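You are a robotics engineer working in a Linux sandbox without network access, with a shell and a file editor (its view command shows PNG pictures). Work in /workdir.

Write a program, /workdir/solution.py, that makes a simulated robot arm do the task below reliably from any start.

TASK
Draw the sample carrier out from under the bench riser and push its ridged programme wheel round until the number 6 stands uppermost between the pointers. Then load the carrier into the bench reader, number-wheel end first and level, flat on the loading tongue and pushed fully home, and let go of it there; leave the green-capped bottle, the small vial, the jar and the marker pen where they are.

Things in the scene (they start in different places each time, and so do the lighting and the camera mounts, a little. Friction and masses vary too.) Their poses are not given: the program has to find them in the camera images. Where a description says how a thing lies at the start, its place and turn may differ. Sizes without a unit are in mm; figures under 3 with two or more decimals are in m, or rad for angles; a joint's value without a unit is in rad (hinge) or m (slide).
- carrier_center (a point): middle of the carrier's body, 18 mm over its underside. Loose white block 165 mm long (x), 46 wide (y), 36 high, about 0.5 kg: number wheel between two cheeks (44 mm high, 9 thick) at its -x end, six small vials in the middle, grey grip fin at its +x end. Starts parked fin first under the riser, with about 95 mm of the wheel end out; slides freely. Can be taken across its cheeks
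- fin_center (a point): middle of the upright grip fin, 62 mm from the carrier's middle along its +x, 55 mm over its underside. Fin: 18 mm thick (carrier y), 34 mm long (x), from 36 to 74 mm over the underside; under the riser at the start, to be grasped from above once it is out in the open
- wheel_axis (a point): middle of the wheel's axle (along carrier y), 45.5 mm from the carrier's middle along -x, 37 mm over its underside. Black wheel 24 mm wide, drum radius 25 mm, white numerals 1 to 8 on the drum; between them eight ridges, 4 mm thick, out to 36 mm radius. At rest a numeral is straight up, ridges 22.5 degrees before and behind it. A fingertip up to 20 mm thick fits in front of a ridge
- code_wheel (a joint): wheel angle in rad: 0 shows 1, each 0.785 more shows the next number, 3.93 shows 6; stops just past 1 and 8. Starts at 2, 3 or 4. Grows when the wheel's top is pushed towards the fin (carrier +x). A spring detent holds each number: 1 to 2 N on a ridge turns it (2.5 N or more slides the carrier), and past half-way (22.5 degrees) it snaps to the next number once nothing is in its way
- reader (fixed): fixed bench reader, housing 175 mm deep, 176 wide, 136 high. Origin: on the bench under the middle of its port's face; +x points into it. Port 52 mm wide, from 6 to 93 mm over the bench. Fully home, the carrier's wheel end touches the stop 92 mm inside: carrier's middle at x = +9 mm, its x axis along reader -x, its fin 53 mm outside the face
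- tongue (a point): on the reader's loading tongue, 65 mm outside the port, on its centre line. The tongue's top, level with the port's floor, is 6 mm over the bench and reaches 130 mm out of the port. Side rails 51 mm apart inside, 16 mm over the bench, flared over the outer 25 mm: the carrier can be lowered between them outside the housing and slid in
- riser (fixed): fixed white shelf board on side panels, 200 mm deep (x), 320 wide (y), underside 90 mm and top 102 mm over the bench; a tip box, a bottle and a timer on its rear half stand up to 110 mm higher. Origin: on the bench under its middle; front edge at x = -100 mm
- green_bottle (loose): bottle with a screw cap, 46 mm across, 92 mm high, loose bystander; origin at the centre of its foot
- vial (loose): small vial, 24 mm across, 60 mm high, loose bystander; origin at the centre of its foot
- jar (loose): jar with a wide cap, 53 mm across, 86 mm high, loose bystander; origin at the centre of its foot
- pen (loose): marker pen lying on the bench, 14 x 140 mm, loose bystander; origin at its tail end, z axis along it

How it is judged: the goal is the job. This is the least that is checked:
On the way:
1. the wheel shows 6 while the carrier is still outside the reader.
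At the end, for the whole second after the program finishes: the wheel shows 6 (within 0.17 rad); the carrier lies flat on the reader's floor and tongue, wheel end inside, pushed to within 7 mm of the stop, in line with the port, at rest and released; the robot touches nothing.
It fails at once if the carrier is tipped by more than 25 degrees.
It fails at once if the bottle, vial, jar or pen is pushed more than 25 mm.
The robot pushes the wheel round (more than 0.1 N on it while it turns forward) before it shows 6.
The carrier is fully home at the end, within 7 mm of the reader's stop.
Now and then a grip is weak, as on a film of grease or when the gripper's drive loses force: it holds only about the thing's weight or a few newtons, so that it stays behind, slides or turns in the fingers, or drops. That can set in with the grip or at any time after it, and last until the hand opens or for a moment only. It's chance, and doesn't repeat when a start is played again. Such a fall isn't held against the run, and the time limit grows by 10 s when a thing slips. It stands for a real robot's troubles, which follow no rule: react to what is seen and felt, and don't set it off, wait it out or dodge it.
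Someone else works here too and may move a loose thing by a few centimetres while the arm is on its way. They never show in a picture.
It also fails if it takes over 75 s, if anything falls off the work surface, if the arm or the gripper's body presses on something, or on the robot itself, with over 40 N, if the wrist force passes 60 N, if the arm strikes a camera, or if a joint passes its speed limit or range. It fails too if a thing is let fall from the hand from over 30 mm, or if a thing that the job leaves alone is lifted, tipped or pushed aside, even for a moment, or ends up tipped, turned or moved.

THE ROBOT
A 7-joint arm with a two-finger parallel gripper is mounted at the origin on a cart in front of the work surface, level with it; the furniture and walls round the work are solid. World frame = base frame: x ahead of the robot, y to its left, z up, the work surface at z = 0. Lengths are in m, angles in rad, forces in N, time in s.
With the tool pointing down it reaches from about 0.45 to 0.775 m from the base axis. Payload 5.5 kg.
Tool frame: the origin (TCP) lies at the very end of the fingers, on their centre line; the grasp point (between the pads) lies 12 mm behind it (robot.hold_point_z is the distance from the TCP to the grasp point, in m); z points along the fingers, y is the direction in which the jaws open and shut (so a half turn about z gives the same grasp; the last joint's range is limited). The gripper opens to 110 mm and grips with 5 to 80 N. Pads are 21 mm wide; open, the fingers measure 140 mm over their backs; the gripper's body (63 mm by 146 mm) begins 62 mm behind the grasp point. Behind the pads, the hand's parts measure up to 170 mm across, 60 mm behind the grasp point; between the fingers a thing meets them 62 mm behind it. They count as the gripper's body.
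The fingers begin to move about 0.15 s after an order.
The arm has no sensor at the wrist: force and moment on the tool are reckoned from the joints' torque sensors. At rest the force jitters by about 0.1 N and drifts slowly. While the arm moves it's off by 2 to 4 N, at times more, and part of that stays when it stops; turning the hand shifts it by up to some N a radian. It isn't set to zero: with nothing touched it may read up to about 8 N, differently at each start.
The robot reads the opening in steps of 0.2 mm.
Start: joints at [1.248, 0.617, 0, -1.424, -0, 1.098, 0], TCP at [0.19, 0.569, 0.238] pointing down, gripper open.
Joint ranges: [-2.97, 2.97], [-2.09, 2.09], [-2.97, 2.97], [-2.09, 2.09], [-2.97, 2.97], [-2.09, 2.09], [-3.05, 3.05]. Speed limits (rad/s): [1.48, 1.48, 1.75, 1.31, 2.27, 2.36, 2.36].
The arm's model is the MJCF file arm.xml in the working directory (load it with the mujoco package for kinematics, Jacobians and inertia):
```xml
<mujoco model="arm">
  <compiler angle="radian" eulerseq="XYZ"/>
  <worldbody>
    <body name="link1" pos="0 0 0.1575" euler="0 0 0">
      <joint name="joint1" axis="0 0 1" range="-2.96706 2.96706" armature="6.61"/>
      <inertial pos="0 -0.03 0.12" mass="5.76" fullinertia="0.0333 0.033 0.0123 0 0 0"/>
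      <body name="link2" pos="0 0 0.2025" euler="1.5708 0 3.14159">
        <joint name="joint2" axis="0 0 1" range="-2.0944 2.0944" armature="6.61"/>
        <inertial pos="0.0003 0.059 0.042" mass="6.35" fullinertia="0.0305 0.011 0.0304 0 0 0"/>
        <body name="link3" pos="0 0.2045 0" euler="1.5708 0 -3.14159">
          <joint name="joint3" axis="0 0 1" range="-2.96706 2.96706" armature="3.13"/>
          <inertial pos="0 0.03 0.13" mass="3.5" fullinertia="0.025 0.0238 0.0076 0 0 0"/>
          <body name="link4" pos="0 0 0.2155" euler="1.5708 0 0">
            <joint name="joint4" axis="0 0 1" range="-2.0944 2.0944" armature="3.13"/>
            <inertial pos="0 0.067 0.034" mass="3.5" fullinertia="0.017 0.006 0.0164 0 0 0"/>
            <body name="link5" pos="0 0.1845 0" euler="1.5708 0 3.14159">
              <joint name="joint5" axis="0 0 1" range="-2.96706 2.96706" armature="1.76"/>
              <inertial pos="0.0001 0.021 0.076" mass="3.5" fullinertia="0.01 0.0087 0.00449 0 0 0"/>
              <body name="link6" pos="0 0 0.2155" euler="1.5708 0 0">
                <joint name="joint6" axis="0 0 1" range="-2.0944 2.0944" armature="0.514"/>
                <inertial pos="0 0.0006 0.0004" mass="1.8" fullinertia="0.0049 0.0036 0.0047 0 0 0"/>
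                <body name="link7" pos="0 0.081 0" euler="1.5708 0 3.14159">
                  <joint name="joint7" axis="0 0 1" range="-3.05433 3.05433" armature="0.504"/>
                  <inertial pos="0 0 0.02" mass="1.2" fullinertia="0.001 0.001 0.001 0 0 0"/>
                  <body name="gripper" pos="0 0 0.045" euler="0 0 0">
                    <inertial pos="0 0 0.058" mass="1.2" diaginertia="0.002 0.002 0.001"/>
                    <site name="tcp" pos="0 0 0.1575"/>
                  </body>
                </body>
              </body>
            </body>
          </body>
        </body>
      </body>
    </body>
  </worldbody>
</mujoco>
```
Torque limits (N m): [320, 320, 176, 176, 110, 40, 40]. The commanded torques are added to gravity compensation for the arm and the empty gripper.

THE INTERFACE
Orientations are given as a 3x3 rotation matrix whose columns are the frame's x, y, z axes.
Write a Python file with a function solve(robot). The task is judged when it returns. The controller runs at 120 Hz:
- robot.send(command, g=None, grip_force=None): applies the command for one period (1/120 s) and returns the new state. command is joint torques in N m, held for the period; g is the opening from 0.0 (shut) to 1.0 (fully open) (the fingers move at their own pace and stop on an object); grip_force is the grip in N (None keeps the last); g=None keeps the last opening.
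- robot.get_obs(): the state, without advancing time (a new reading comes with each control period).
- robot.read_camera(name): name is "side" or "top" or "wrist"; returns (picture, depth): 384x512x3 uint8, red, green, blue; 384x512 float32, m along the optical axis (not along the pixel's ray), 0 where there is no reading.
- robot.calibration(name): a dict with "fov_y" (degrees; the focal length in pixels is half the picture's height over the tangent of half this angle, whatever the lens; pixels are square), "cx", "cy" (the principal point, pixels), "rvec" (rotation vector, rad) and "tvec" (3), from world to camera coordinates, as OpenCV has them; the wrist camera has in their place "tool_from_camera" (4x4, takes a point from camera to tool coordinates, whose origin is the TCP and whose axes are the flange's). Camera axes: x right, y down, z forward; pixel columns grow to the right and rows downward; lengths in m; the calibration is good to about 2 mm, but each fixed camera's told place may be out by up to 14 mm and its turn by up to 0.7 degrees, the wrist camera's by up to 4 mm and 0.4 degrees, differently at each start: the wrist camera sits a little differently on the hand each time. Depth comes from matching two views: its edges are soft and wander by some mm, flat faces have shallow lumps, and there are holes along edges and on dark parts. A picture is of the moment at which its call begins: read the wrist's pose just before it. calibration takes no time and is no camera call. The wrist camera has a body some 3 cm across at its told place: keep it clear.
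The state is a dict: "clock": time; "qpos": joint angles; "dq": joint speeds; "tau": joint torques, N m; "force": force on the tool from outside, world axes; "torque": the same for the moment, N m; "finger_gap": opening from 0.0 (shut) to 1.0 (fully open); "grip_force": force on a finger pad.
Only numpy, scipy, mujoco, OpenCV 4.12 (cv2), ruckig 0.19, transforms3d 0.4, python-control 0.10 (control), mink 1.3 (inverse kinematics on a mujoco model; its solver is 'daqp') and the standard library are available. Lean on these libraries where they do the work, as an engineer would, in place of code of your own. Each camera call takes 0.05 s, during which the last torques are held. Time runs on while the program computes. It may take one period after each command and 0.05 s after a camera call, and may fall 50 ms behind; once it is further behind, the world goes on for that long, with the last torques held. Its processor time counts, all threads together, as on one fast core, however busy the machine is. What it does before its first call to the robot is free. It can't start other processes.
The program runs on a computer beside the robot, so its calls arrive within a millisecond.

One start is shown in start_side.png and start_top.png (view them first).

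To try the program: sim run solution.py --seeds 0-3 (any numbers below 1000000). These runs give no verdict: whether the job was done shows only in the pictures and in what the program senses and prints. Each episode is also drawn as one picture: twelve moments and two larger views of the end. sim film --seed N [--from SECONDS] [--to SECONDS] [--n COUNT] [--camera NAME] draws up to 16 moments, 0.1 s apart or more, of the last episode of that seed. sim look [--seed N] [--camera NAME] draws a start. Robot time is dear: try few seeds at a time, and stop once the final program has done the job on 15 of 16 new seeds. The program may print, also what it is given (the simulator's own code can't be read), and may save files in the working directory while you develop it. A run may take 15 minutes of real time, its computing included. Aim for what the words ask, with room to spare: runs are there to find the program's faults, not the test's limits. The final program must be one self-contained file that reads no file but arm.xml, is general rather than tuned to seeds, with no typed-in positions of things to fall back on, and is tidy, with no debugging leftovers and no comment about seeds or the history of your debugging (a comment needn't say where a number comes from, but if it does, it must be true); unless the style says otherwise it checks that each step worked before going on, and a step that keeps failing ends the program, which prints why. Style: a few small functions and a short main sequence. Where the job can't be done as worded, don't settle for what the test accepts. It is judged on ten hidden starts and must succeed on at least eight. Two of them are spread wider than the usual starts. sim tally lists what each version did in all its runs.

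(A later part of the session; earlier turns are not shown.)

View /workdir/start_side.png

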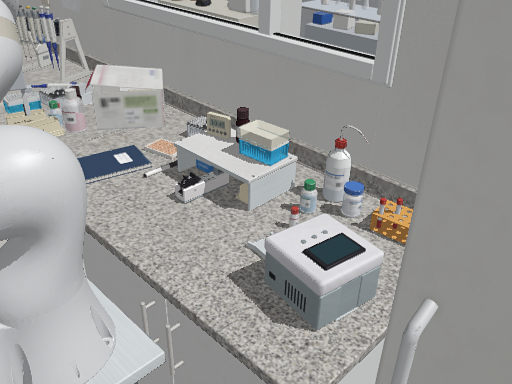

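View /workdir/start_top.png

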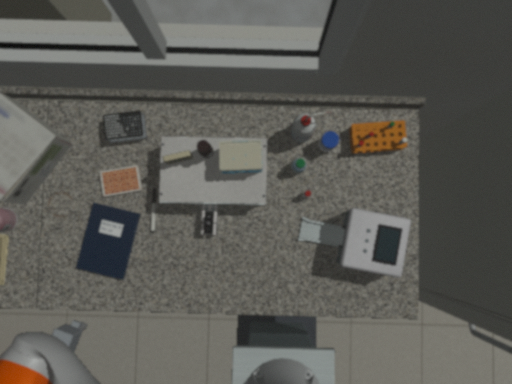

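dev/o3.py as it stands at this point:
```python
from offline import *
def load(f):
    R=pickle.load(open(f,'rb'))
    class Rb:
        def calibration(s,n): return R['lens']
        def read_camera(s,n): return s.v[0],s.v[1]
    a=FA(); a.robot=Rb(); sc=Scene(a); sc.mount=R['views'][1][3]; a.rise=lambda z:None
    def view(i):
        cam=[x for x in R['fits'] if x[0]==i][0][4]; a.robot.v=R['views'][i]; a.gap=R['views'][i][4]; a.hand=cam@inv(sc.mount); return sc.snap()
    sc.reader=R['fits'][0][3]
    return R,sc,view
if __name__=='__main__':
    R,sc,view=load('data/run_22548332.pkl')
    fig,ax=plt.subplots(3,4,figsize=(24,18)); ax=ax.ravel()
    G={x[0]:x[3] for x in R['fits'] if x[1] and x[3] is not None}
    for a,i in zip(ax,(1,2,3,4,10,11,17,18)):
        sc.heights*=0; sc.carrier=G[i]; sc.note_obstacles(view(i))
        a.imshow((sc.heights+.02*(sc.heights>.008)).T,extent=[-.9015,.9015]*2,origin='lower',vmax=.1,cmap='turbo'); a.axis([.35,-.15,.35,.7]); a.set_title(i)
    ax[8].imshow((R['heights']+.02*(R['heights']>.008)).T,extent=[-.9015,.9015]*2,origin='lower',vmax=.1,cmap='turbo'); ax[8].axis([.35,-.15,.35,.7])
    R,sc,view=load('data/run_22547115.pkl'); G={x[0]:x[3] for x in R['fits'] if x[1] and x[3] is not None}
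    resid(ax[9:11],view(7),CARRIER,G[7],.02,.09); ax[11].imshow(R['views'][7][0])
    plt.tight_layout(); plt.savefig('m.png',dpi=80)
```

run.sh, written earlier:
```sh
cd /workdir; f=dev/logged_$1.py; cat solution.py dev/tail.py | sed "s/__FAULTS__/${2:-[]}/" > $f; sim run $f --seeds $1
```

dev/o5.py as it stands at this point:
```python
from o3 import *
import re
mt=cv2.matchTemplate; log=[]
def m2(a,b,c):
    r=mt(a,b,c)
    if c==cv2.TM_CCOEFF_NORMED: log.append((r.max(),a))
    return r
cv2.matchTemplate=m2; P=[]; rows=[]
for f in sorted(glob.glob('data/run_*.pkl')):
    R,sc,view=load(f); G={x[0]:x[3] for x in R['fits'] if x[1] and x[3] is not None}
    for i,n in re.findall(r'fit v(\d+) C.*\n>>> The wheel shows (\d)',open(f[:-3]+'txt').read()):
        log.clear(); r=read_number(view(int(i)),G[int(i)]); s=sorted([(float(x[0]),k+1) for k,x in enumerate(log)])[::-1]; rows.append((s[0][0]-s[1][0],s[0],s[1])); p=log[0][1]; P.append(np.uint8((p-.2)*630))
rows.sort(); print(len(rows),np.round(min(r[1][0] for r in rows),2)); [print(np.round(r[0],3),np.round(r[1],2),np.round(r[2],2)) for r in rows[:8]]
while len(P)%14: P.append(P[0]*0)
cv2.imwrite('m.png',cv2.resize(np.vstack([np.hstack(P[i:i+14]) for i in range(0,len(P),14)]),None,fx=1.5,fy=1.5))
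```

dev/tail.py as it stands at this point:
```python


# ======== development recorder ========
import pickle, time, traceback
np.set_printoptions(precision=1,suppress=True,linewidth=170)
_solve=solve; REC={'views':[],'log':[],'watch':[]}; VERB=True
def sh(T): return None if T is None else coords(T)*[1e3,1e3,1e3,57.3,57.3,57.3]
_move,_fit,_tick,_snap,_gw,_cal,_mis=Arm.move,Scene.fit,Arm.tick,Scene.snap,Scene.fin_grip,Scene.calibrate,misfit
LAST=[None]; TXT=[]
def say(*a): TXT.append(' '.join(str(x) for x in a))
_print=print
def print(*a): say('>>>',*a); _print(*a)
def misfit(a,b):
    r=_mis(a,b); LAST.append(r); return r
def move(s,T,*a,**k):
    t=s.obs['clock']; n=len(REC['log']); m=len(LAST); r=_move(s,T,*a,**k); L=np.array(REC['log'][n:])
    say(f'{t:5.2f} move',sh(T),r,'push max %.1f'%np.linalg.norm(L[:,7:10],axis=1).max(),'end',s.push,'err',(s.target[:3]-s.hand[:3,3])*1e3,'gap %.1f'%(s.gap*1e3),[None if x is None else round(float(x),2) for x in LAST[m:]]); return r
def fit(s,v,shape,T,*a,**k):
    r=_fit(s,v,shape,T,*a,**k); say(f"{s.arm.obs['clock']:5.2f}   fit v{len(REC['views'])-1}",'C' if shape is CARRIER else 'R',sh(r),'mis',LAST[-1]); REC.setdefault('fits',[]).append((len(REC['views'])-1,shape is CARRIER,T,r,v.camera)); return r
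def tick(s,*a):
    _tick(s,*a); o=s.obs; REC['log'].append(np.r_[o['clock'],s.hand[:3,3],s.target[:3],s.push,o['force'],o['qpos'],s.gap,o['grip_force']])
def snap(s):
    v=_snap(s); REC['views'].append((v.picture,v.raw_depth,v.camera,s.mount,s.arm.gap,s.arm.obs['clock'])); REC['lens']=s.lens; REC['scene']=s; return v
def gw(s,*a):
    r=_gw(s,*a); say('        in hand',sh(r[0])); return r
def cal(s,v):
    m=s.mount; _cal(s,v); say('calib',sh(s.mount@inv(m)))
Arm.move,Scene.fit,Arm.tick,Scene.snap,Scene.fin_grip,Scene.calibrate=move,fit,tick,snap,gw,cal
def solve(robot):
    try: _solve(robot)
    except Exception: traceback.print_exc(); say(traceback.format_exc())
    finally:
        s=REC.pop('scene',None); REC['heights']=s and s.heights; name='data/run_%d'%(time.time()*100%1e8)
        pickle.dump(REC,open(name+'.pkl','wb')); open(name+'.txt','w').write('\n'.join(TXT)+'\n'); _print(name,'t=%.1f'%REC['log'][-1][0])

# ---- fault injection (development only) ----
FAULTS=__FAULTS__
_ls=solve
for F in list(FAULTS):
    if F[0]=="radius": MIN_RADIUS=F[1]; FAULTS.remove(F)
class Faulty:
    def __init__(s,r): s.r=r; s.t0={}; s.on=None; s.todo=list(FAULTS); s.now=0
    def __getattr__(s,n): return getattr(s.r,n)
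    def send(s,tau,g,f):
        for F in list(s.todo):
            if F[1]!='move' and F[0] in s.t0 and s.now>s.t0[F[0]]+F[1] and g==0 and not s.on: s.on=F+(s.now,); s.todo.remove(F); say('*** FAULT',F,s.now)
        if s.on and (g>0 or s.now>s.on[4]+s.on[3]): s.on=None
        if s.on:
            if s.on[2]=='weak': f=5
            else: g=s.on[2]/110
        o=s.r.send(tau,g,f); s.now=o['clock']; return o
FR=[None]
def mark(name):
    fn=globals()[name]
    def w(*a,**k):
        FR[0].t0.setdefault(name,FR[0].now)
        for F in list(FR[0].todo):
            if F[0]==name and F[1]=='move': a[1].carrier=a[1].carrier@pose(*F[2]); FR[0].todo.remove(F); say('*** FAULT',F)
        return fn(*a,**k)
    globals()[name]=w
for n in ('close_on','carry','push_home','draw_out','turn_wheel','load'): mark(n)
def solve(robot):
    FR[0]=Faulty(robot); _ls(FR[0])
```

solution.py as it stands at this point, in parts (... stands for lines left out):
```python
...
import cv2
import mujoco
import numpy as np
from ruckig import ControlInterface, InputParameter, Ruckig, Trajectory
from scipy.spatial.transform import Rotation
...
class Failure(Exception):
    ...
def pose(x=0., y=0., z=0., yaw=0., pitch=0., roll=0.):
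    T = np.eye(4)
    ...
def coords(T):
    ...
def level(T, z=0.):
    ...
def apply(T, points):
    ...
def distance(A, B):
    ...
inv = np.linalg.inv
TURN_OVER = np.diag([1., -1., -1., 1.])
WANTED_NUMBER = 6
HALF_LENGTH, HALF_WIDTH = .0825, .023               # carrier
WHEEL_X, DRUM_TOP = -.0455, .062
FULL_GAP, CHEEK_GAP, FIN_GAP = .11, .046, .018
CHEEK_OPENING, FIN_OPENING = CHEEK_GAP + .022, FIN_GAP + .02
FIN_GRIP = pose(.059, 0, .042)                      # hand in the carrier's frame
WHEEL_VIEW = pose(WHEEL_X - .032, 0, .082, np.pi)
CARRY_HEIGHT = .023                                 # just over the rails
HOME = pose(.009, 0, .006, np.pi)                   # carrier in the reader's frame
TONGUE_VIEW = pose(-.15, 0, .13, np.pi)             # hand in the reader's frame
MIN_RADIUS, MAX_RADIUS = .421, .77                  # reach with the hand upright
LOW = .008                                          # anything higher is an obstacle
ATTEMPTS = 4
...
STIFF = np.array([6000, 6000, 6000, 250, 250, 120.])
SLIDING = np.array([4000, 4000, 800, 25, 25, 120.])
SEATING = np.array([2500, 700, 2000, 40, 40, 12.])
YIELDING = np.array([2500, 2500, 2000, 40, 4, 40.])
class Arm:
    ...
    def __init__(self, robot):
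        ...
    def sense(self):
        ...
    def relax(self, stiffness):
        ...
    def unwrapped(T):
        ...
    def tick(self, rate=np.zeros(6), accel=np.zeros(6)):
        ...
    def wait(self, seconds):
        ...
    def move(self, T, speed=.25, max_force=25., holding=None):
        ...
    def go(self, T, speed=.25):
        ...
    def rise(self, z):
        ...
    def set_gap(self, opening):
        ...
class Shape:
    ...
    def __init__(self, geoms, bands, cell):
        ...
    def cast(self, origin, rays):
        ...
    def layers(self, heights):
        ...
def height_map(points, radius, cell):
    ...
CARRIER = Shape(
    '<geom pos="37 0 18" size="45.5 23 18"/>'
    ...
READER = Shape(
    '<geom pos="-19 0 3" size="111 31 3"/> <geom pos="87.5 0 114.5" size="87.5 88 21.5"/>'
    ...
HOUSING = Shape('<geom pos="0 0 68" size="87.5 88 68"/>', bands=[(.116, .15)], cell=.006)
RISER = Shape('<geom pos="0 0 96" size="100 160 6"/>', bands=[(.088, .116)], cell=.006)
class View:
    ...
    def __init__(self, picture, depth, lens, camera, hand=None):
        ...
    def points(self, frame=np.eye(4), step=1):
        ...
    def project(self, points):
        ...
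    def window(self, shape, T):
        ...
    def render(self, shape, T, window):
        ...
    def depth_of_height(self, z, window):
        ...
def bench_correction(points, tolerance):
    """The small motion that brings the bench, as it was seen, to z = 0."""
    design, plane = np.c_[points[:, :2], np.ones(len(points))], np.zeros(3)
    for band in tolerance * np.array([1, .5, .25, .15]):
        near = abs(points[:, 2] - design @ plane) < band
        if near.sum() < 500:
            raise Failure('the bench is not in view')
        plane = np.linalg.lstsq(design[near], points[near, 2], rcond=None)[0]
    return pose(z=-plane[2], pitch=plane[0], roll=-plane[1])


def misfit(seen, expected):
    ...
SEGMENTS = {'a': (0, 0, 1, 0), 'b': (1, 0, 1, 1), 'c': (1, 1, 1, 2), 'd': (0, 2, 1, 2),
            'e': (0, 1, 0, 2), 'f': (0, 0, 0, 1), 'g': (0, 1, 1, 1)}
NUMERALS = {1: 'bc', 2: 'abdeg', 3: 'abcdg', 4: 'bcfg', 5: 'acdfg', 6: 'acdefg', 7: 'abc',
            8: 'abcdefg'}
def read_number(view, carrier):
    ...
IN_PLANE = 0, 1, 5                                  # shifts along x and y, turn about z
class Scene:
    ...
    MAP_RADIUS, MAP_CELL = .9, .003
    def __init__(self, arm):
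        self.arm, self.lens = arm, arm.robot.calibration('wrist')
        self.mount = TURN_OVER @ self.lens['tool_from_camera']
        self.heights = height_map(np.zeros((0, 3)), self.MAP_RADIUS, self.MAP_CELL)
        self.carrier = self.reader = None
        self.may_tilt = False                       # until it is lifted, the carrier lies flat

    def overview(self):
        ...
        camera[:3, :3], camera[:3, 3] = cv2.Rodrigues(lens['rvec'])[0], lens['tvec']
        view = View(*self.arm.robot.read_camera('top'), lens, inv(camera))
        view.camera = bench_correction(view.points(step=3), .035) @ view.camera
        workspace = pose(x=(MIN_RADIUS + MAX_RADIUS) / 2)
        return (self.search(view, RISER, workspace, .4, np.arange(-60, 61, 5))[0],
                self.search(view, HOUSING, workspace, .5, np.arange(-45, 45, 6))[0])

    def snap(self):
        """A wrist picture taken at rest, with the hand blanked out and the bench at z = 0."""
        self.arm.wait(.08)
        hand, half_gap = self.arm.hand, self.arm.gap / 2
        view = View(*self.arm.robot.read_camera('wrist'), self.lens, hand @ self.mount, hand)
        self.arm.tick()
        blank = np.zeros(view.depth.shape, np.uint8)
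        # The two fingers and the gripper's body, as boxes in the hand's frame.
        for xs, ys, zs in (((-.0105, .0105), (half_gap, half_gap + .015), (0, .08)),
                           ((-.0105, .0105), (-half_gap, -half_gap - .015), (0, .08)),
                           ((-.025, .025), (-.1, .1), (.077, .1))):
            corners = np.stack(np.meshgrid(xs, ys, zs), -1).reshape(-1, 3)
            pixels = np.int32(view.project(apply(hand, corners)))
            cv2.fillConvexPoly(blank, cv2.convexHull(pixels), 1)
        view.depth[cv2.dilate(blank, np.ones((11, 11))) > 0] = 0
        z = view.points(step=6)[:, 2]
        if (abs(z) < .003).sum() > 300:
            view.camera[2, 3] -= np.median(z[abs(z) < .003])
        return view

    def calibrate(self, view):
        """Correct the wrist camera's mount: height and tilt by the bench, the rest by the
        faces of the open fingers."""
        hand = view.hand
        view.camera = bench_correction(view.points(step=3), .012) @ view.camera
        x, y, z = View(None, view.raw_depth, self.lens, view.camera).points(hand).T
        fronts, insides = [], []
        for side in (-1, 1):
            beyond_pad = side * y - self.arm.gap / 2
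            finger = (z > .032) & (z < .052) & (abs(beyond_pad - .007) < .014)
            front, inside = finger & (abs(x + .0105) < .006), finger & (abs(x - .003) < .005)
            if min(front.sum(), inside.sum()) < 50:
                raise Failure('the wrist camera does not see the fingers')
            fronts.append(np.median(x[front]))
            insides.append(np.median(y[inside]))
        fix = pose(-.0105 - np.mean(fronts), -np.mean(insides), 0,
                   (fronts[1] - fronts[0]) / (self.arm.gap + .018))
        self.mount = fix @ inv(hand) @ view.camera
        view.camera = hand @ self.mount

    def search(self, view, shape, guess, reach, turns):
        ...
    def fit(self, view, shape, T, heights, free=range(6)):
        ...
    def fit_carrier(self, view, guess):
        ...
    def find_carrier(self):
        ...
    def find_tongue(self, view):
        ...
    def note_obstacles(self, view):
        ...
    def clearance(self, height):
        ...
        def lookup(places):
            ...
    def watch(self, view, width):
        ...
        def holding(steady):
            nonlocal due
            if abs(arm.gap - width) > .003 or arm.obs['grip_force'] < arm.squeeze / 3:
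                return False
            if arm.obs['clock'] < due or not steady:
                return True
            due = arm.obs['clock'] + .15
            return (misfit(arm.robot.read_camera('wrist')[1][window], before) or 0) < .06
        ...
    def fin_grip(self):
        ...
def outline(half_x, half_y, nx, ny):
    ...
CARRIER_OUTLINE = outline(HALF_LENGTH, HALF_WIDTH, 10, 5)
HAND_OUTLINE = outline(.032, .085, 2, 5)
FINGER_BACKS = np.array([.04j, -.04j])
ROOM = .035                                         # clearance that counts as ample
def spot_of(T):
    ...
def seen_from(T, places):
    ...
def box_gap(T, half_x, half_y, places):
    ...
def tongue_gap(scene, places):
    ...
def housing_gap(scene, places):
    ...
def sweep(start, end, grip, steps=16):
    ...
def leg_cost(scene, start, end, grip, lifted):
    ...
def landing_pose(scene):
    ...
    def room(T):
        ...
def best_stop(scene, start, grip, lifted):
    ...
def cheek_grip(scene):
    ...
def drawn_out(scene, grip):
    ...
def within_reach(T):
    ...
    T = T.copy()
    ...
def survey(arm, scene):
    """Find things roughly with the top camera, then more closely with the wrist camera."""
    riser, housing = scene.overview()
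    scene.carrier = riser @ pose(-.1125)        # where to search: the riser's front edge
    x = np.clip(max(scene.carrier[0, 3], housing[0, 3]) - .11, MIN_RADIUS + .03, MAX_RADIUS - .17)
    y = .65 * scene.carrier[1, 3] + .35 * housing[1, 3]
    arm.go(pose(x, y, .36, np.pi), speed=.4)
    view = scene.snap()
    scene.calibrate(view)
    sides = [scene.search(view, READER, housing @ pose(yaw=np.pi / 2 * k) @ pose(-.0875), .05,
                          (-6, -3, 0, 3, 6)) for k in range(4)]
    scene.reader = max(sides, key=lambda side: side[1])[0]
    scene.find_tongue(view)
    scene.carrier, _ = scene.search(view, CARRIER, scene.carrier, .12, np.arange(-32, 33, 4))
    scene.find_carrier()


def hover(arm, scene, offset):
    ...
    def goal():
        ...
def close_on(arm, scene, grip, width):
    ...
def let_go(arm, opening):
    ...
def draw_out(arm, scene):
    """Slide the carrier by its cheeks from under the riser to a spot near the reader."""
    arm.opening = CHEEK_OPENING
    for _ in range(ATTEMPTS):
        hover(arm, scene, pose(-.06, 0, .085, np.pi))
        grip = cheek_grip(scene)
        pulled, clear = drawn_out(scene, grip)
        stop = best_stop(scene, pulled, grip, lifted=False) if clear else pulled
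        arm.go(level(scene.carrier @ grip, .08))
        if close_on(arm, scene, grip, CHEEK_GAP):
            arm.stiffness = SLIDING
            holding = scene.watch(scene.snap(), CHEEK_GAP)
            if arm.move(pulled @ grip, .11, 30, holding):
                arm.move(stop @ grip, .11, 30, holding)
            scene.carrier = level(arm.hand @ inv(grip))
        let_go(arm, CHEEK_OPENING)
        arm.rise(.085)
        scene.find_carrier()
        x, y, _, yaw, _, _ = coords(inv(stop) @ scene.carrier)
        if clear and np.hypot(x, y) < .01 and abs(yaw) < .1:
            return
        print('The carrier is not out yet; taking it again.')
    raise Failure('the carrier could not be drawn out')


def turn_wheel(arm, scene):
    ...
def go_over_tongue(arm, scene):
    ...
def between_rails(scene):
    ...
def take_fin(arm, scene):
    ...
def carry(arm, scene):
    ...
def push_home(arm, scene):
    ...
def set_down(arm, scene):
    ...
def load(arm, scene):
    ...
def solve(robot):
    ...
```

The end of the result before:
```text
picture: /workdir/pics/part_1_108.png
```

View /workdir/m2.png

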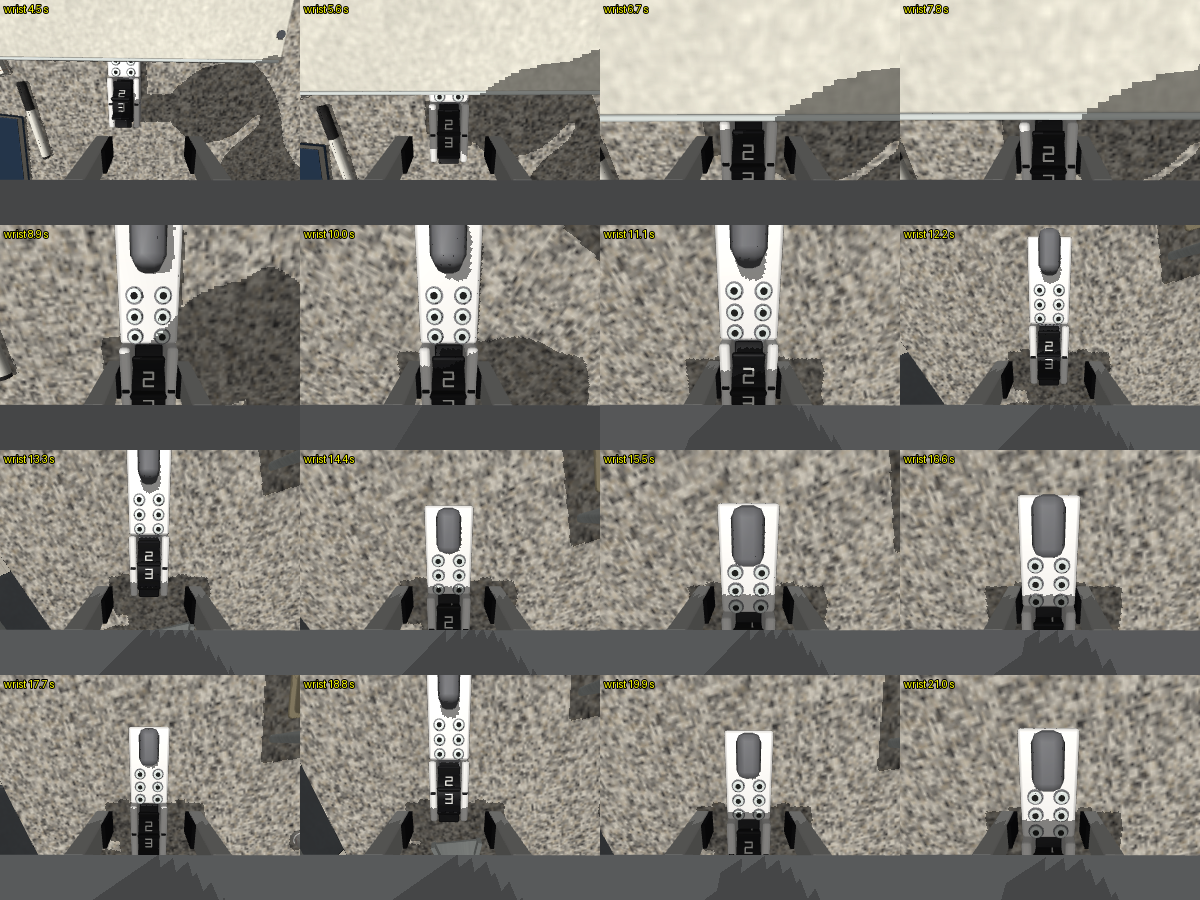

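```bash
cd /workdir; bash dev/run.sh 107-108 | grep -v drawn; for f in $(ls -t data/run*.txt | head -2); do echo $f; awk '/wheel shows/{exit} 1' $f | cut -c1-230; done
```

```text
seed 107: ran (43.34 s, 0.63 s of it while the program computed)
  peaks (forces smoothed over 0.04 s; joint_speed as a share of its limit): {'wrist_N': 17.25, 'joint_speed': 0.72}
  printed:
    The carrier is not out yet; taking it again.
    The wheel shows 3
    The wheel shows 4
    The wheel shows 5
    The wheel shows 6
    The carrier is 0.0 mm short of the stop.
    Done.
    data/run_22650288 t=42.0
seed 108: ran (38.94 s, 0.33 s of it while the program computed)
  peaks (forces smoothed over 0.04 s; joint_speed as a share of its limit): {'wrist_N': 17.07, 'joint_speed': 0.67}
  printed:
    The wheel shows 3
    The wheel shows 4
    The wheel shows 5
    The wheel shows 6
    The carrier is 0.0 mm short of the stop.
    Done.
    data/run_22649859 t=37.6
2 run
data/run_22650288.txt
 0.38 move [553.   -4.5 360.  180.    0.    0. ] True push max 9.4 end [ 2.5 -0.4  0.1] err [ 0.7 -0.4  0.1] gap 110.0 []
calib [ 0.8 -1.6 -2.9 -0.2 -0.2  0.3]
 3.07   fit v0 R [ 562.6 -155.4    0.   -84.3    0.     0. ] mis 0.0766713417484806
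 3.42   fit v1 C [662.2 120.5   0.    0.1   0.    0. ] mis 0.02689075630252101
 3.42 move [ 602.2  120.4   85.  -179.9    0.     0. ] True push max 5.2 end [ 1.6  0.5 -1.1] err [ 0.4  0.2 -0.3] gap 68.0 []
 5.23   fit v2 C [662.8 123.2   0.    1.    0.    0. ] mis 0.021538461538461538
 5.29 move [ 617.8  122.4   80.  -179.     0.     0. ] True push max 2.6 end [ 2.4  0.2 -0.5] err [ 0.2  0.  -0.1] gap 68.0 []
 5.71 move [ 617.8  122.4   20.  -179.     0.     0. ] True push max 2.3 end [ 0.4  0.9 -1.5] err [ 0.1  0.  -0.1] gap 68.0 []
 7.23   fit v3 C None mis 0.7106268572237159
 7.62   fit v3 C None mis 0.7166453082728179
 7.62 move [ 617.8  122.4  160.  -179.     0.     0. ] True push max 4.0 end [-0.7 -0.2  0.9] err [-0.2 -0.   0.2] gap 68.0 []
 8.78   fit v4 C [662.8 122.8   0.    0.5   0.    0. ] mis 0.023613399231191653
 9.45   fit v5 C [662.8 122.8   0.    0.6   0.    0. ] mis 0.024225352112676058
>>> The carrier is not out yet; taking it again.
 9.46 move [ 602.8  122.2   85.  -179.4    0.     0. ] True push max 1.8 end [-0.1  0.2 -1.2] err [-0.  -0.  -0.2] gap 68.0 []
10.37   fit v6 C [662.7 123.2   0.    0.7   0.    0. ] mis 0.022482893450635387
10.43 move [ 587.7  122.2   80.  -179.3    0.     0. ] True push max 2.0 end [-1.7  0.   0.5] err [-0.2 -0.  -0. ] gap 68.0 []
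10.84 move [ 587.7  122.2   20.  -179.3    0.     0. ] True push max 1.9 end [ 0.4  0.2 -1.7] err [ 0.1  0.  -0.1] gap 68.0 []
12.28   fit v7 C [662.4 123.4   0.    1.    0.    0. ] mis 0.048116475427581726
12.93 move [ 423.7  120.2   20.  -179.3    0.     0. ] True push max 8.4 end [-5.4 -0.  -0.3] err [-1.5 -0.  -0.4] gap 45.4 [0.0, 0.0, 0.0, 0.0, 0.0, 0.0, 0.0, 0.0, 0.0]
14.67 move [456.2 -96.3  20.  -84.3   0.    0. ] True push max 8.8 end [-1.8 -5.2 -2.3] err [-0.1 -1.4 -3.2] gap 45.4 [0.0, 0.0, 0.0, 0.0, 0.0, 0.0, 0.0, 0.0, 0.0, 0.0, 0.0]
17.46 move [456.4 -94.9  85.  -84.6   0.    0. ] True push max 3.2 end [-0.8 -0.7  1.7] err [-0.1 -0.   0.3] gap 68.0 []
18.32   fit v9 C [449.2 -20.7   0.   95.5   0.    0. ] mis 0.01864406779661017
18.32 move [456.6 -97.9  82.  -84.5   0.    0. ] True push max 1.7 end [ 0.4 -0.7 -0.8] err [-0. -0. -0.] gap 32.6 []
18.80   fit v10 C [449.3 -20.9   0.   95.3   0.    0. ] mis 0.022732908985698935
data/run_22649859.txt
 0.38 move [511.4  69.7 360.  180.    0.    0. ] True push max 9.3 end [ 1.8 -0.7  0.5] err [ 0.5 -0.4  0.1] gap 110.0 []
calib [-2.6 -0.2  4.2  0.1 -0.1  0.1]
 2.81   fit v0 R [ 413.7 -189.2    0.   -97.5    0.     0. ] mis 0.004697592483852026
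 3.16   fit v1 C [618.6 272.4   0.   -6.5   0.    0. ] mis 0.01485148514851485
 3.17 move [559.  279.2  85.  173.5   0.    0. ] True push max 6.4 end [ 2.1  1.1 -0.9] err [ 0.4  0.4 -0.3] gap 68.0 []
 5.15   fit v2 C [618.4 272.8   0.   -6.2   0.    0. ] mis 0.011496285815351963
 5.21 move [578.7 277.   80.  173.9   0.    0. ] True push max 2.7 end [ 2.2  0.6 -0.7] err [ 0.2  0.  -0.1] gap 68.0 []
 5.66 move [578.7 277.   20.  173.9   0.    0. ] True push max 2.5 end [ 0.5  0.2 -1.6] err [ 0.1  0.  -0.1] gap 68.0 []
 7.09   fit v3 C [618.1 272.9   0.   -6.1   0.    0. ] mis 0.0025376110204821463
 7.69 move [475.3 288.2  20.  173.9   0.    0. ] True push max 8.1 end [-6.  -0.9 -0.6] err [-1.6 -0.1 -0.7] gap 45.6 [0.0, 0.0, 0.0, 0.0, 0.0]
 8.88 move [440.4  13.5  20.  -97.5   0.    0. ] True push max 8.1 end [-2.3 -5.7 -2.1] err [-0.4 -1.4 -2.5] gap 45.6 [0.0, 0.0, 0.0, 0.0, 0.0, 0.0, 0.0, 0.0, 0.0, 0.0, 0.0, 0.0, 0.0, 0.0, 0.0]
12.15 move [440.8  15.   85.  -97.8   0.    0. ] True push max 3.6 end [-1.  -0.5  2. ] err [-0.1 -0.1  0.4] gap 68.0 []
13.00   fit v5 C [446.2  54.2   0.   82.    0.    0. ] mis 0.012698936257936834
13.01 move [435.4 -22.6  82.  -98.1   0.    0. ] True push max 2.6 end [-0.3 -1.6  0.1] err [-0.  -0.3 -0. ] gap 0.5 []
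13.76   fit v6 C [446.2  54.3   0.   82.    0.    0. ] mis 0.010091893665900886
```

```bash
cd /workdir; cat > dev/o7.py <<'E'
from o3 import *
R,sc,view=load('data/run_22650288.pkl')
fig,ax=plt.subplots(3,3,figsize=(24,18))
for k,i in enumerate((0,2,3)):
    v=view(i); z=np.where(v.depth>0,v.camera[2,3]+v.depth*(v.rays@v.camera[2,:3]),np.nan)
    ax[0,k].imshow(v.picture); ax[1,k].imshow(z,vmin=-.005,vmax=(.03,.11,.11)[k],cmap='turbo')
ax[2,0].imshow((R['heights']+.02*(R['heights']>.008)).T,extent=[-.9015,.9015]*2,origin='lower',vmax=.14,cmap='turbo'); ax[2,0].axis([.35,-.2,.35,.8])
resid(ax[2,1:],view(3),CARRIER,[f for f in R['fits'] if f[0]==2][0][3],.02,.086)
plt.tight_layout(); plt.savefig('m.png',dpi=80)
E
python dev/o7.py
```

View /workdir/m.png

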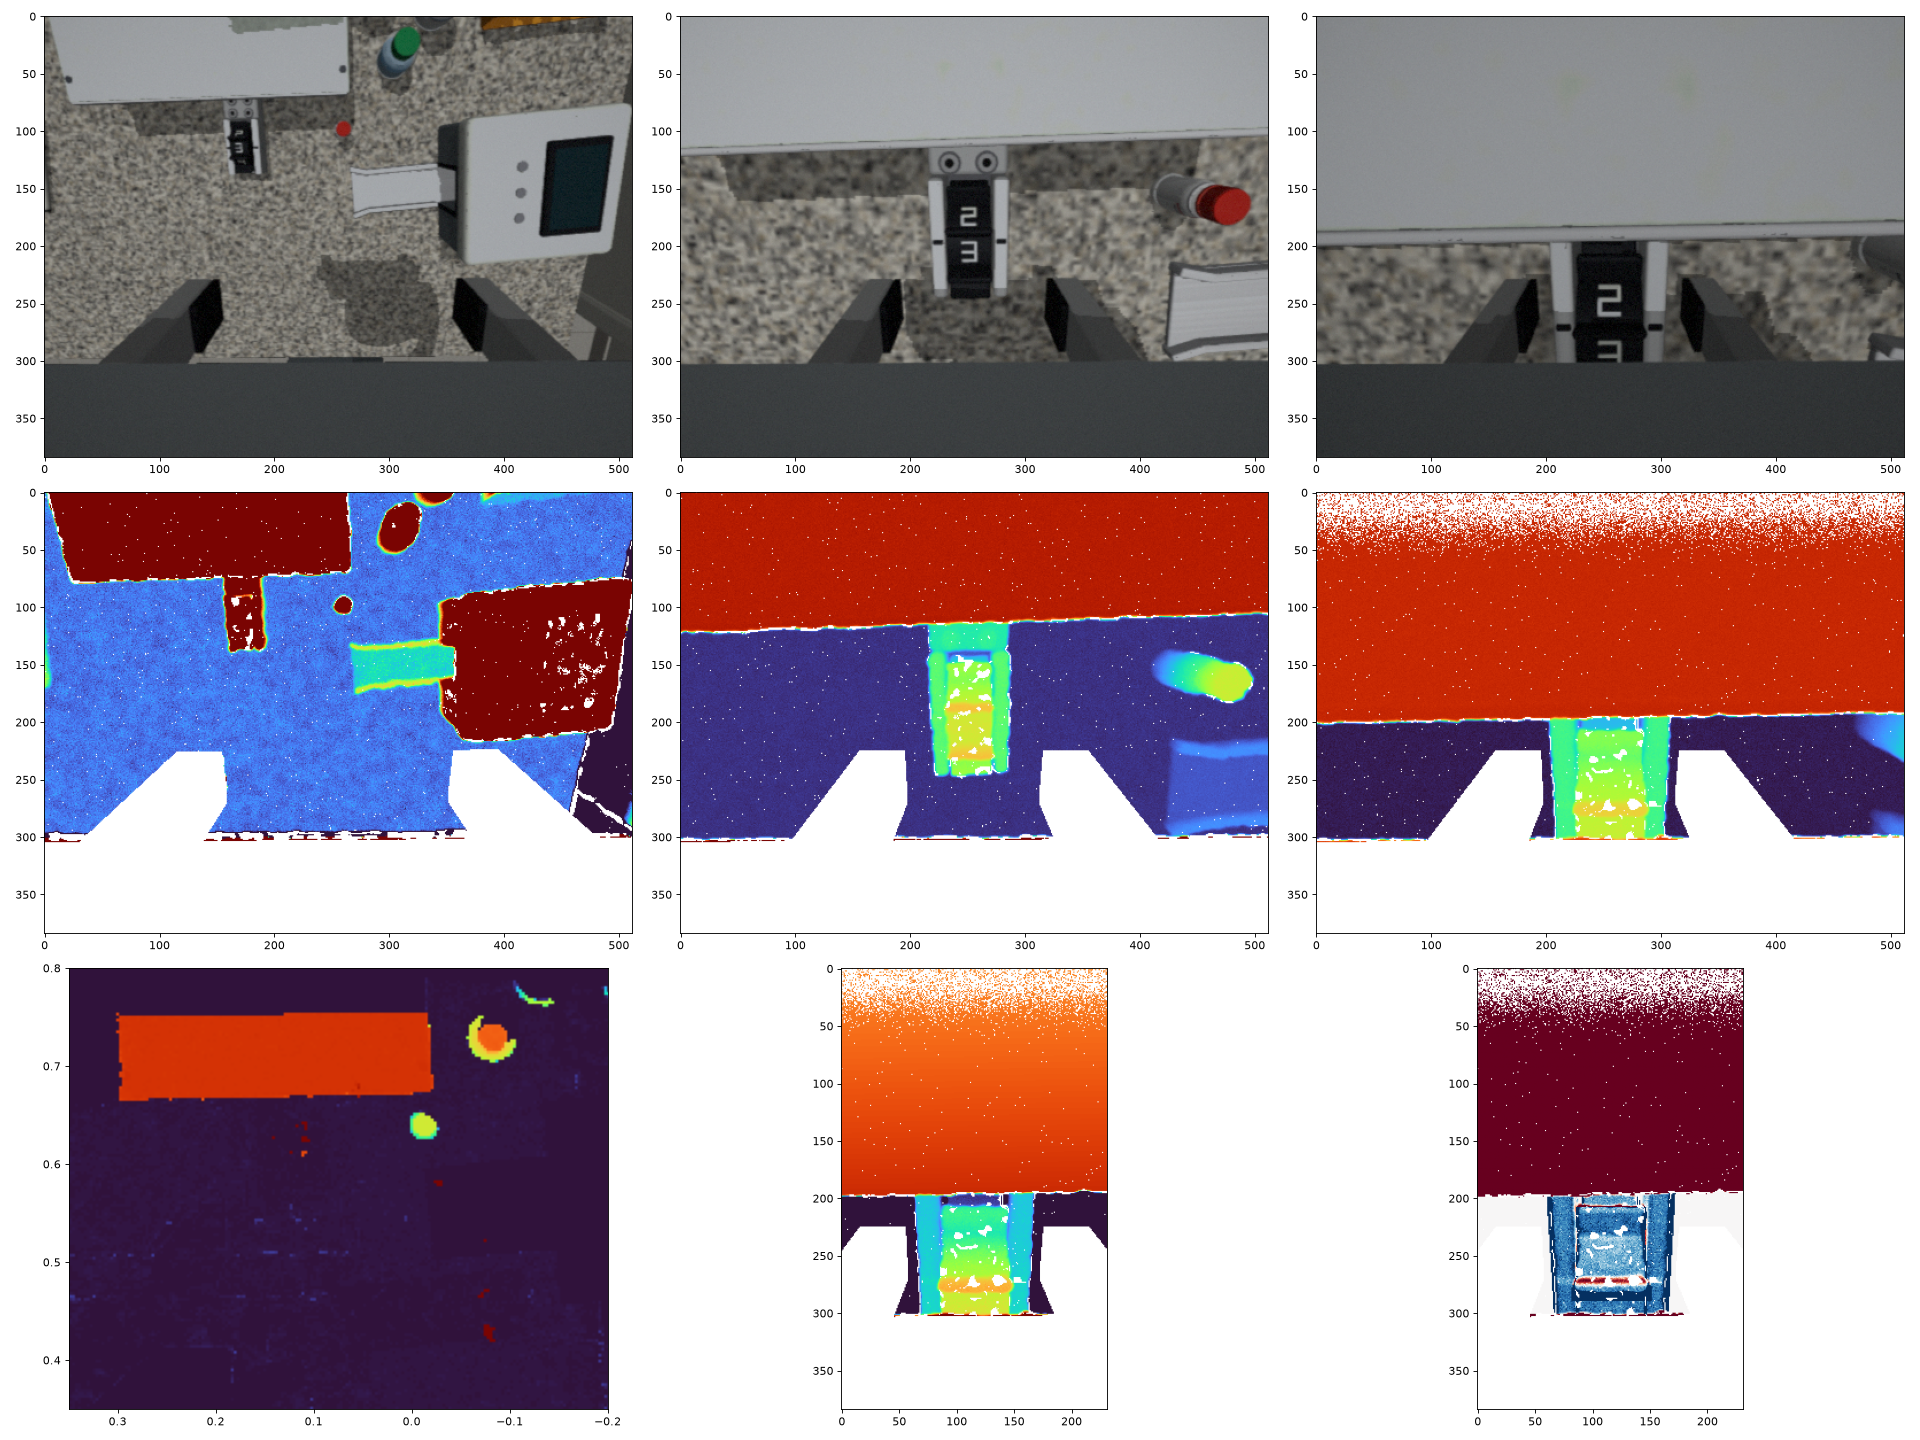

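```bash
cd /workdir; cat > dev/o8.py <<'E'
from o3 import *
m=mujoco.MjModel.from_xml_path('arm.xml'); d=mujoco.MjData(m)
def hand_at(R,i):
    L=np.array(R['log']); q=L[np.argmin(abs(L[:,0]-R['views'][i][5])),13:20]; d.qpos[:]=q; mujoco.mj_forward(m,d)
    T=np.eye(4); T[:3,:3]=d.site_xmat[0].reshape(3,3); T[:3,3]=d.site_xpos[0]; return T@TURN_OVER
if __name__=='__main__':
  fig,ax=plt.subplots(1,2,figsize=(20,10))
  for f in sorted(glob.glob('data/run_*.pkl')):
    R=pickle.load(open(f,'rb')); out=[]; rows=[]
    if len(R['views'])<8: continue
    for i,v in enumerate(R['views']):
        H=hand_at(R,i); V=View(v[0],v[1],R['lens'],H@R['views'][1][3]); z=V.points(step=4)[:,2]; z=z[abs(z)<.008]
        if len(z)>500: out.append((V.camera[2,3],np.median(z)*1e3))
    v=R['views'][1]; V=View(v[0],v[1],R['lens'],v[3]); P=V.points(); b=P[(P[:,2]>.07)&(abs(P[:,1])<.04)&(P[:,2]<.12)]
    edge=np.argmax(((v[1][:,240:270]>0)&(v[1][:,240:270]<.09)).mean(1)>.5)
    out=np.array(sorted(out)); c=np.polyfit(out[:,0],out[:,1],1); print(f,'scale %%: %.2f'%(c[0]/10),'z at 0: %.1f'%c[1],'edge row',edge,'blank row',V.project(np.array([-.025,0,.077]))[1].round(), 'body x',np.median(b[:,0]*1e3).round(1))
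    ax[0].plot(*out.T,'.-')
  plt.savefig('m.png',dpi=70)
E
python dev/o8.py
```

View /workdir/m.png

```text
data/run_2247457.pkl scale %: -0.33 z at 0: 1.6 edge row 315 blank row 306.0 body x -24.2
data/run_2249300.pkl scale %: -0.02 z at 0: 0.1 edge row 308 blank row 302.0 body x -24.3
data/run_2249359.pkl scale %: -0.06 z at 0: 0.4 edge row 308 blank row 302.0 body x -24.3
data/run_2249465.pkl scale %: 0.07 z at 0: -0.3 edge row 312 blank row 307.0 body x -24.2
data/run_2251010.pkl scale %: 0.31 z at 0: -1.5 edge row 304 blank row 303.0 body x -24.3
data/run_2251012.pkl scale %: 0.05 z at 0: -0.2 edge row 312 blank row 307.0 body x -24.3
data/run_2251270.pkl scale %: -0.27 z at 0: 1.4 edge row 318 blank row 309.0 body x -24.1
data/run_2251287.pkl scale %: 0.27 z at 0: -1.3 edge row 308 blank row 306.0 body x -24.1
data/run_22546638.pkl scale %: 0.05 z at 0: -0.2 edge row 312 blank row 307.0 body x -24.3
data/run_22547115.pkl scale %: -0.36 z at 0: 1.8 edge row 299 blank row 290.0 body x -24.3
data/run_22548332.pkl scale %: 0.27 z at 0: -1.3 edge row 310 blank row 308.0 body x -24.3
data/run_22582079.pkl scale %: -0.18 z at 0: 1.0 edge row 309 blank row 301.0 body x -24.3
data/run_22582255.pkl scale %: 0.31 z at 0: -1.5 edge row 304 blank row 303.0 body x -24.3
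data/run_22598356.pkl scale %: 0.04 z at 0: -0.1 edge row 311 blank row 307.0 body x -24.3
data/run_22606404.pkl scale %: 0.04 z at 0: -0.1 edge row 311 blank row 307.0 body x -24.3
data/run_22606528.pkl scale %: 0.04 z at 0: -0.1 edge row 311 blank row 307.0 body x -24.3
data/run_22649859.pkl scale %: -0.33 z at 0: 1.7 edge row 309 blank row 301.0 body x -24.3
data/run_22650288.pkl scale %: 0.98 z at 0: -4.7 edge row 303 blank row 308.0 body x -24.2
```

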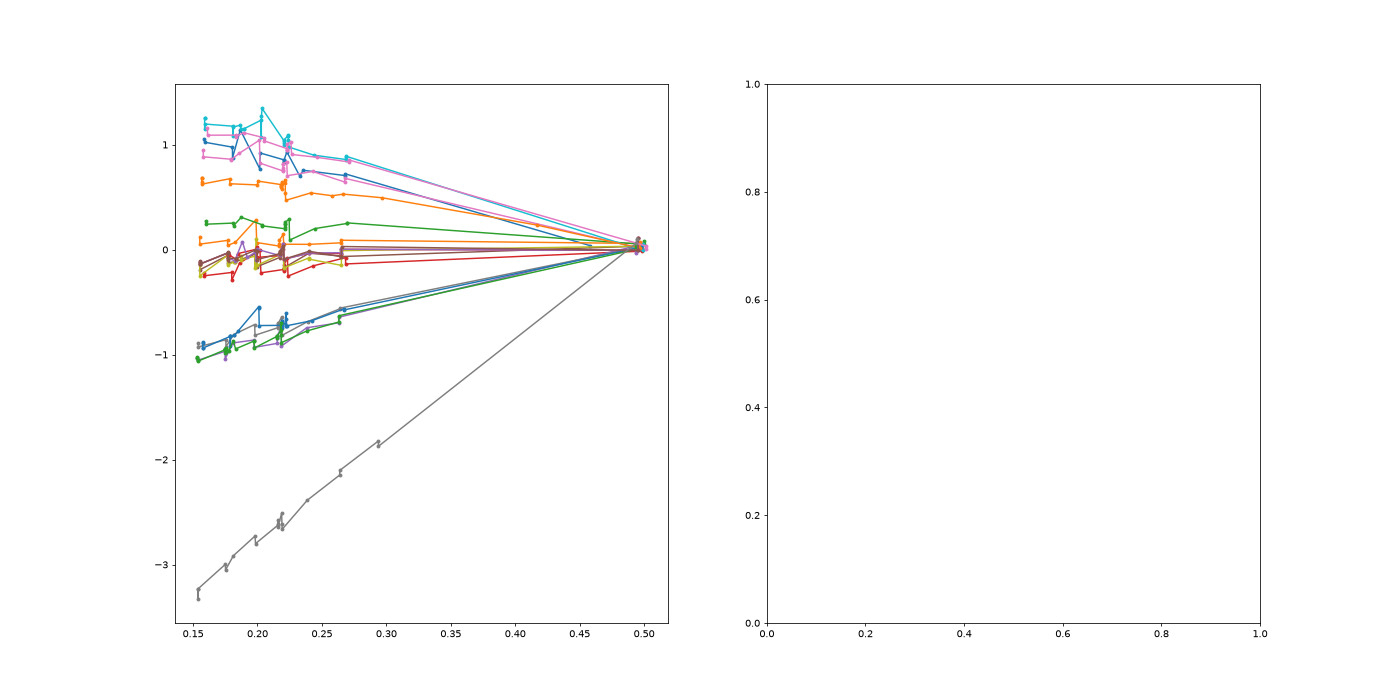

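```bash
cd /workdir; python - <<'E'
exec(open('dev/ed.py').read())
rep("    for band in tolerance * np.array([1, .5, .25, .15]):\n","    plane[2] = np.median(points[abs(points[:, 2]) < 2 * tolerance, 2])\n    for band in tolerance * np.array([1, .5, .25, .15]):\n")
rep("self.mount = TURN_OVER @ self.lens['tool_from_camera']\n","self.mount, self.depth_scale = TURN_OVER @ self.lens['tool_from_camera'], 1.\n")
rep('''    def snap(self):''','''    def read_wrist(self):
        picture, depth = self.arm.robot.read_camera('wrist')
        return picture, depth * self.depth_scale

    def snap(self):''')
rep("View(*self.arm.robot.read_camera('wrist'), self.lens","View(*self.read_wrist(), self.lens")
rep("misfit(arm.robot.read_camera('wrist')[1][window]","misfit(self.read_wrist()[1][window]")
rep("(-.1, .1), (.077, .1))","(-.1, .1), (.076, .1))")
between("    def calibrate","        fronts, insides",'''    def calibrate(self, low, high):
        """Correct the wrist camera from two views at different heights: the scale of its depth
        and its height and tilt by the bench, the rest by the faces of the open fingers."""
        near, far = (bench_correction(v.points(step=3), .012) @ v.camera for v in (low, high))
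        scale = (high.hand - low.hand)[2, 3] / (far - near)[2, 3]
        if abs(scale - 1) > .04:
            raise Failure("the wrist camera's depth does not agree with the arm's motion")
        self.depth_scale = float(scale)
        far[2, 3] *= scale
        view = View(None, high.raw_depth * self.depth_scale, self.lens, far)
        x, y, z = view.points(high.hand).T
''')
rep('''        self.mount = fix @ inv(hand) @ view.camera
        view.camera = hand @ self.mount
''','''        self.mount = fix @ inv(high.hand) @ far
''')
rep('''    arm.go(pose(x, y, .36, np.pi), speed=.4)
    view = scene.snap()
    scene.calibrate(view)
''','''    arm.go(pose(x, y, .2, np.pi), speed=.4)
    low = scene.snap()
    arm.rise(.36)
    scene.calibrate(low, scene.snap())
    view = scene.snap()
''')
rep("if clear and np.hypot(x, y) < .01 and","if clear and np.hypot(x, y) < .012 and")
save()
t=open('dev/tail.py').read().replace("def cal(s,v):","def cal(s,*v):").replace("_cal(s,v); say('calib',","_cal(s,*v); say('calib',s.depth_scale,")
open('dev/tail.py','w').write(t)
E
bash dev/run.sh 107 | grep -v drawn; cut -c1-170 $(ls -t data/run*.txt | head -1) | grep -vE "^ ?[0-9.]+ move.*True"; python - <<'E'
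import sys; sys.path.insert(0,'dev')
from o8 import *
f=max(glob.glob('data/run_*.pkl'),key=lambda f:int(f[9:-4])); R=pickle.load(open(f,'rb')); import re
s=float(re.search(r'calib (\S+)',open(f[:-3]+'txt').read())[1])
for i,v in list(enumerate(R['views']))[2:8]:
    V=View(v[0],v[1],R['lens'],hand_at(R,i)@v[3]); z=V.points(step=4)[:,2]; print(round(V.camera[2,3],3),np.round(np.median(z[abs(z)<.008])*1e3,2))
n,_,st,c=cv2.connectedComponentsWithStats(np.uint8(R['heights']>LOW)); print([(int(st[j,4]),(c[j]*3-900).round().tolist()) for j in range(1,n)])
E
```

```text
seed 107: ran (41.88 s, 0.48 s of it while the program computed)
  peaks (forces smoothed over 0.04 s; joint_speed as a share of its limit): {'wrist_N': 17.29, 'joint_speed': 0.67}
  printed:
    The wheel shows 3
    The wheel shows 4
    The wheel shows 5
    The wheel shows 6
    The carrier slipped or caught; taking it again.
    The carrier is 0.0 mm short of the stop.
    Done.
    data/run_22667093 t=40.6
1 run
calib 1.0107744390424955 [ 0.1 -1.5  2.4 -0.3 -0.2  0.3]
 4.32   fit v2 R [ 562.2 -156.7    0.   -84.5    0.     0. ] mis 0.0020714655618850335
 4.67   fit v3 C [662.9 122.    0.    0.4   0.    0. ] mis 0.012048192771084338
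 6.50   fit v4 C [662.9 123.1   0.    1.    0.    0. ] mis 0.011970172684458399
 8.41   fit v5 C [662.5 123.1   0.    0.8   0.    0. ] mis 0.006106618253837267
13.43   fit v7 C [539.3  88.    0.   95.1   0.    0. ] mis 0.010810384281543439
14.16   fit v8 C [539.3  88.    0.   95.2   0.    0. ] mis 0.011359782977280434
>>> The wheel shows 3
16.61   fit v9 C [539.4  88.    0.   95.1   0.    0. ] mis 0.01261246111157824
>>> The wheel shows 4
19.06   fit v10 C [539.3  88.1   0.   95.1   0.    0. ] mis 0.011106364801366937
>>> The wheel shows 5
21.51   fit v11 C [539.4  88.1   0.   95.2   0.    0. ] mis 0.010749104241313224
>>> The wheel shows 6
24.87   fit v12 R [ 561.4 -159.     0.   -84.9    0.     0. ] mis 0.004452267550217436
26.09   fit v13 C [538.8  88.1  -0.2  95.2  -0.1   0. ] mis 0.007618129218900675
27.54   fit v14 C [538.8  88.2  -0.1  95.1  -0.2   0.2] mis 0.017207523770152954
28.30   fit v15 C [538.6  88.1  -0.2  95.2  -0.2   0. ] mis 0.012846068660022148
        in hand [59.1 -0.3 41.9 -0.   0.1 -0. ]
28.30 move [533.8 147.1  64.9  95.1   0.1  -0. ] False push max 0.8 end [-0.  -0.3  0.7] err [-0. -0.  0.] gap 17.8 []
>>> The carrier slipped or caught; taking it again.
29.19   fit v16 C [538.6  88.2  -0.2  95.3  -0.2   0.1] mis 0.017268531088786315
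30.08   fit v17 C [538.6  88.2  -0.2  95.2  -0.2   0.1] mis 0.015806166484687776
30.85   fit v18 C [538.5  88.2  -0.2  95.3  -0.2  -0.2] mis 0.010013204225352113
        in hand [59.  -0.4 41.9 -0.1  0.   0.2]
31.73   fit v19 C [538.6  88.5  21.9  95.2  -0.2   0. ] mis 0.009081678700361012
        in hand [59.  -0.4 41.8 -0.1  0.1  0.2]
34.00   fit v20 C [553.2 -64.8  22.1  95.1  -0.   -0.1] mis 0.009973516650701527
        in hand [58.9 -0.3 41.8 -0.1  0.1  0.3]
37.22 move [ 558.3 -121.3   47.9   95.    -0.     0.4] False push max 17.6 end [  1.8 -14.7  -0.1] err [ 1.  -5.6 -0.1] gap 17.7 []
40.38   fit v22 C [ 561.4 -168.7    6.4   95.2    0.6    0.3] mis 0.0078971119133574
>>> The carrier is 0.0 mm short of the stop.
>>> Done.
0.499 0.05
0.499 0.03
0.224 0.22
0.159 0.33
0.159 0.37
0.224 0.42
[(29, [771.0, -126.0]), (156, [725.0, -82.0]), (67, [640.0, -13.0]), (3029, [712.0, 142.0]), (53, [561.0, 433.0])]
```

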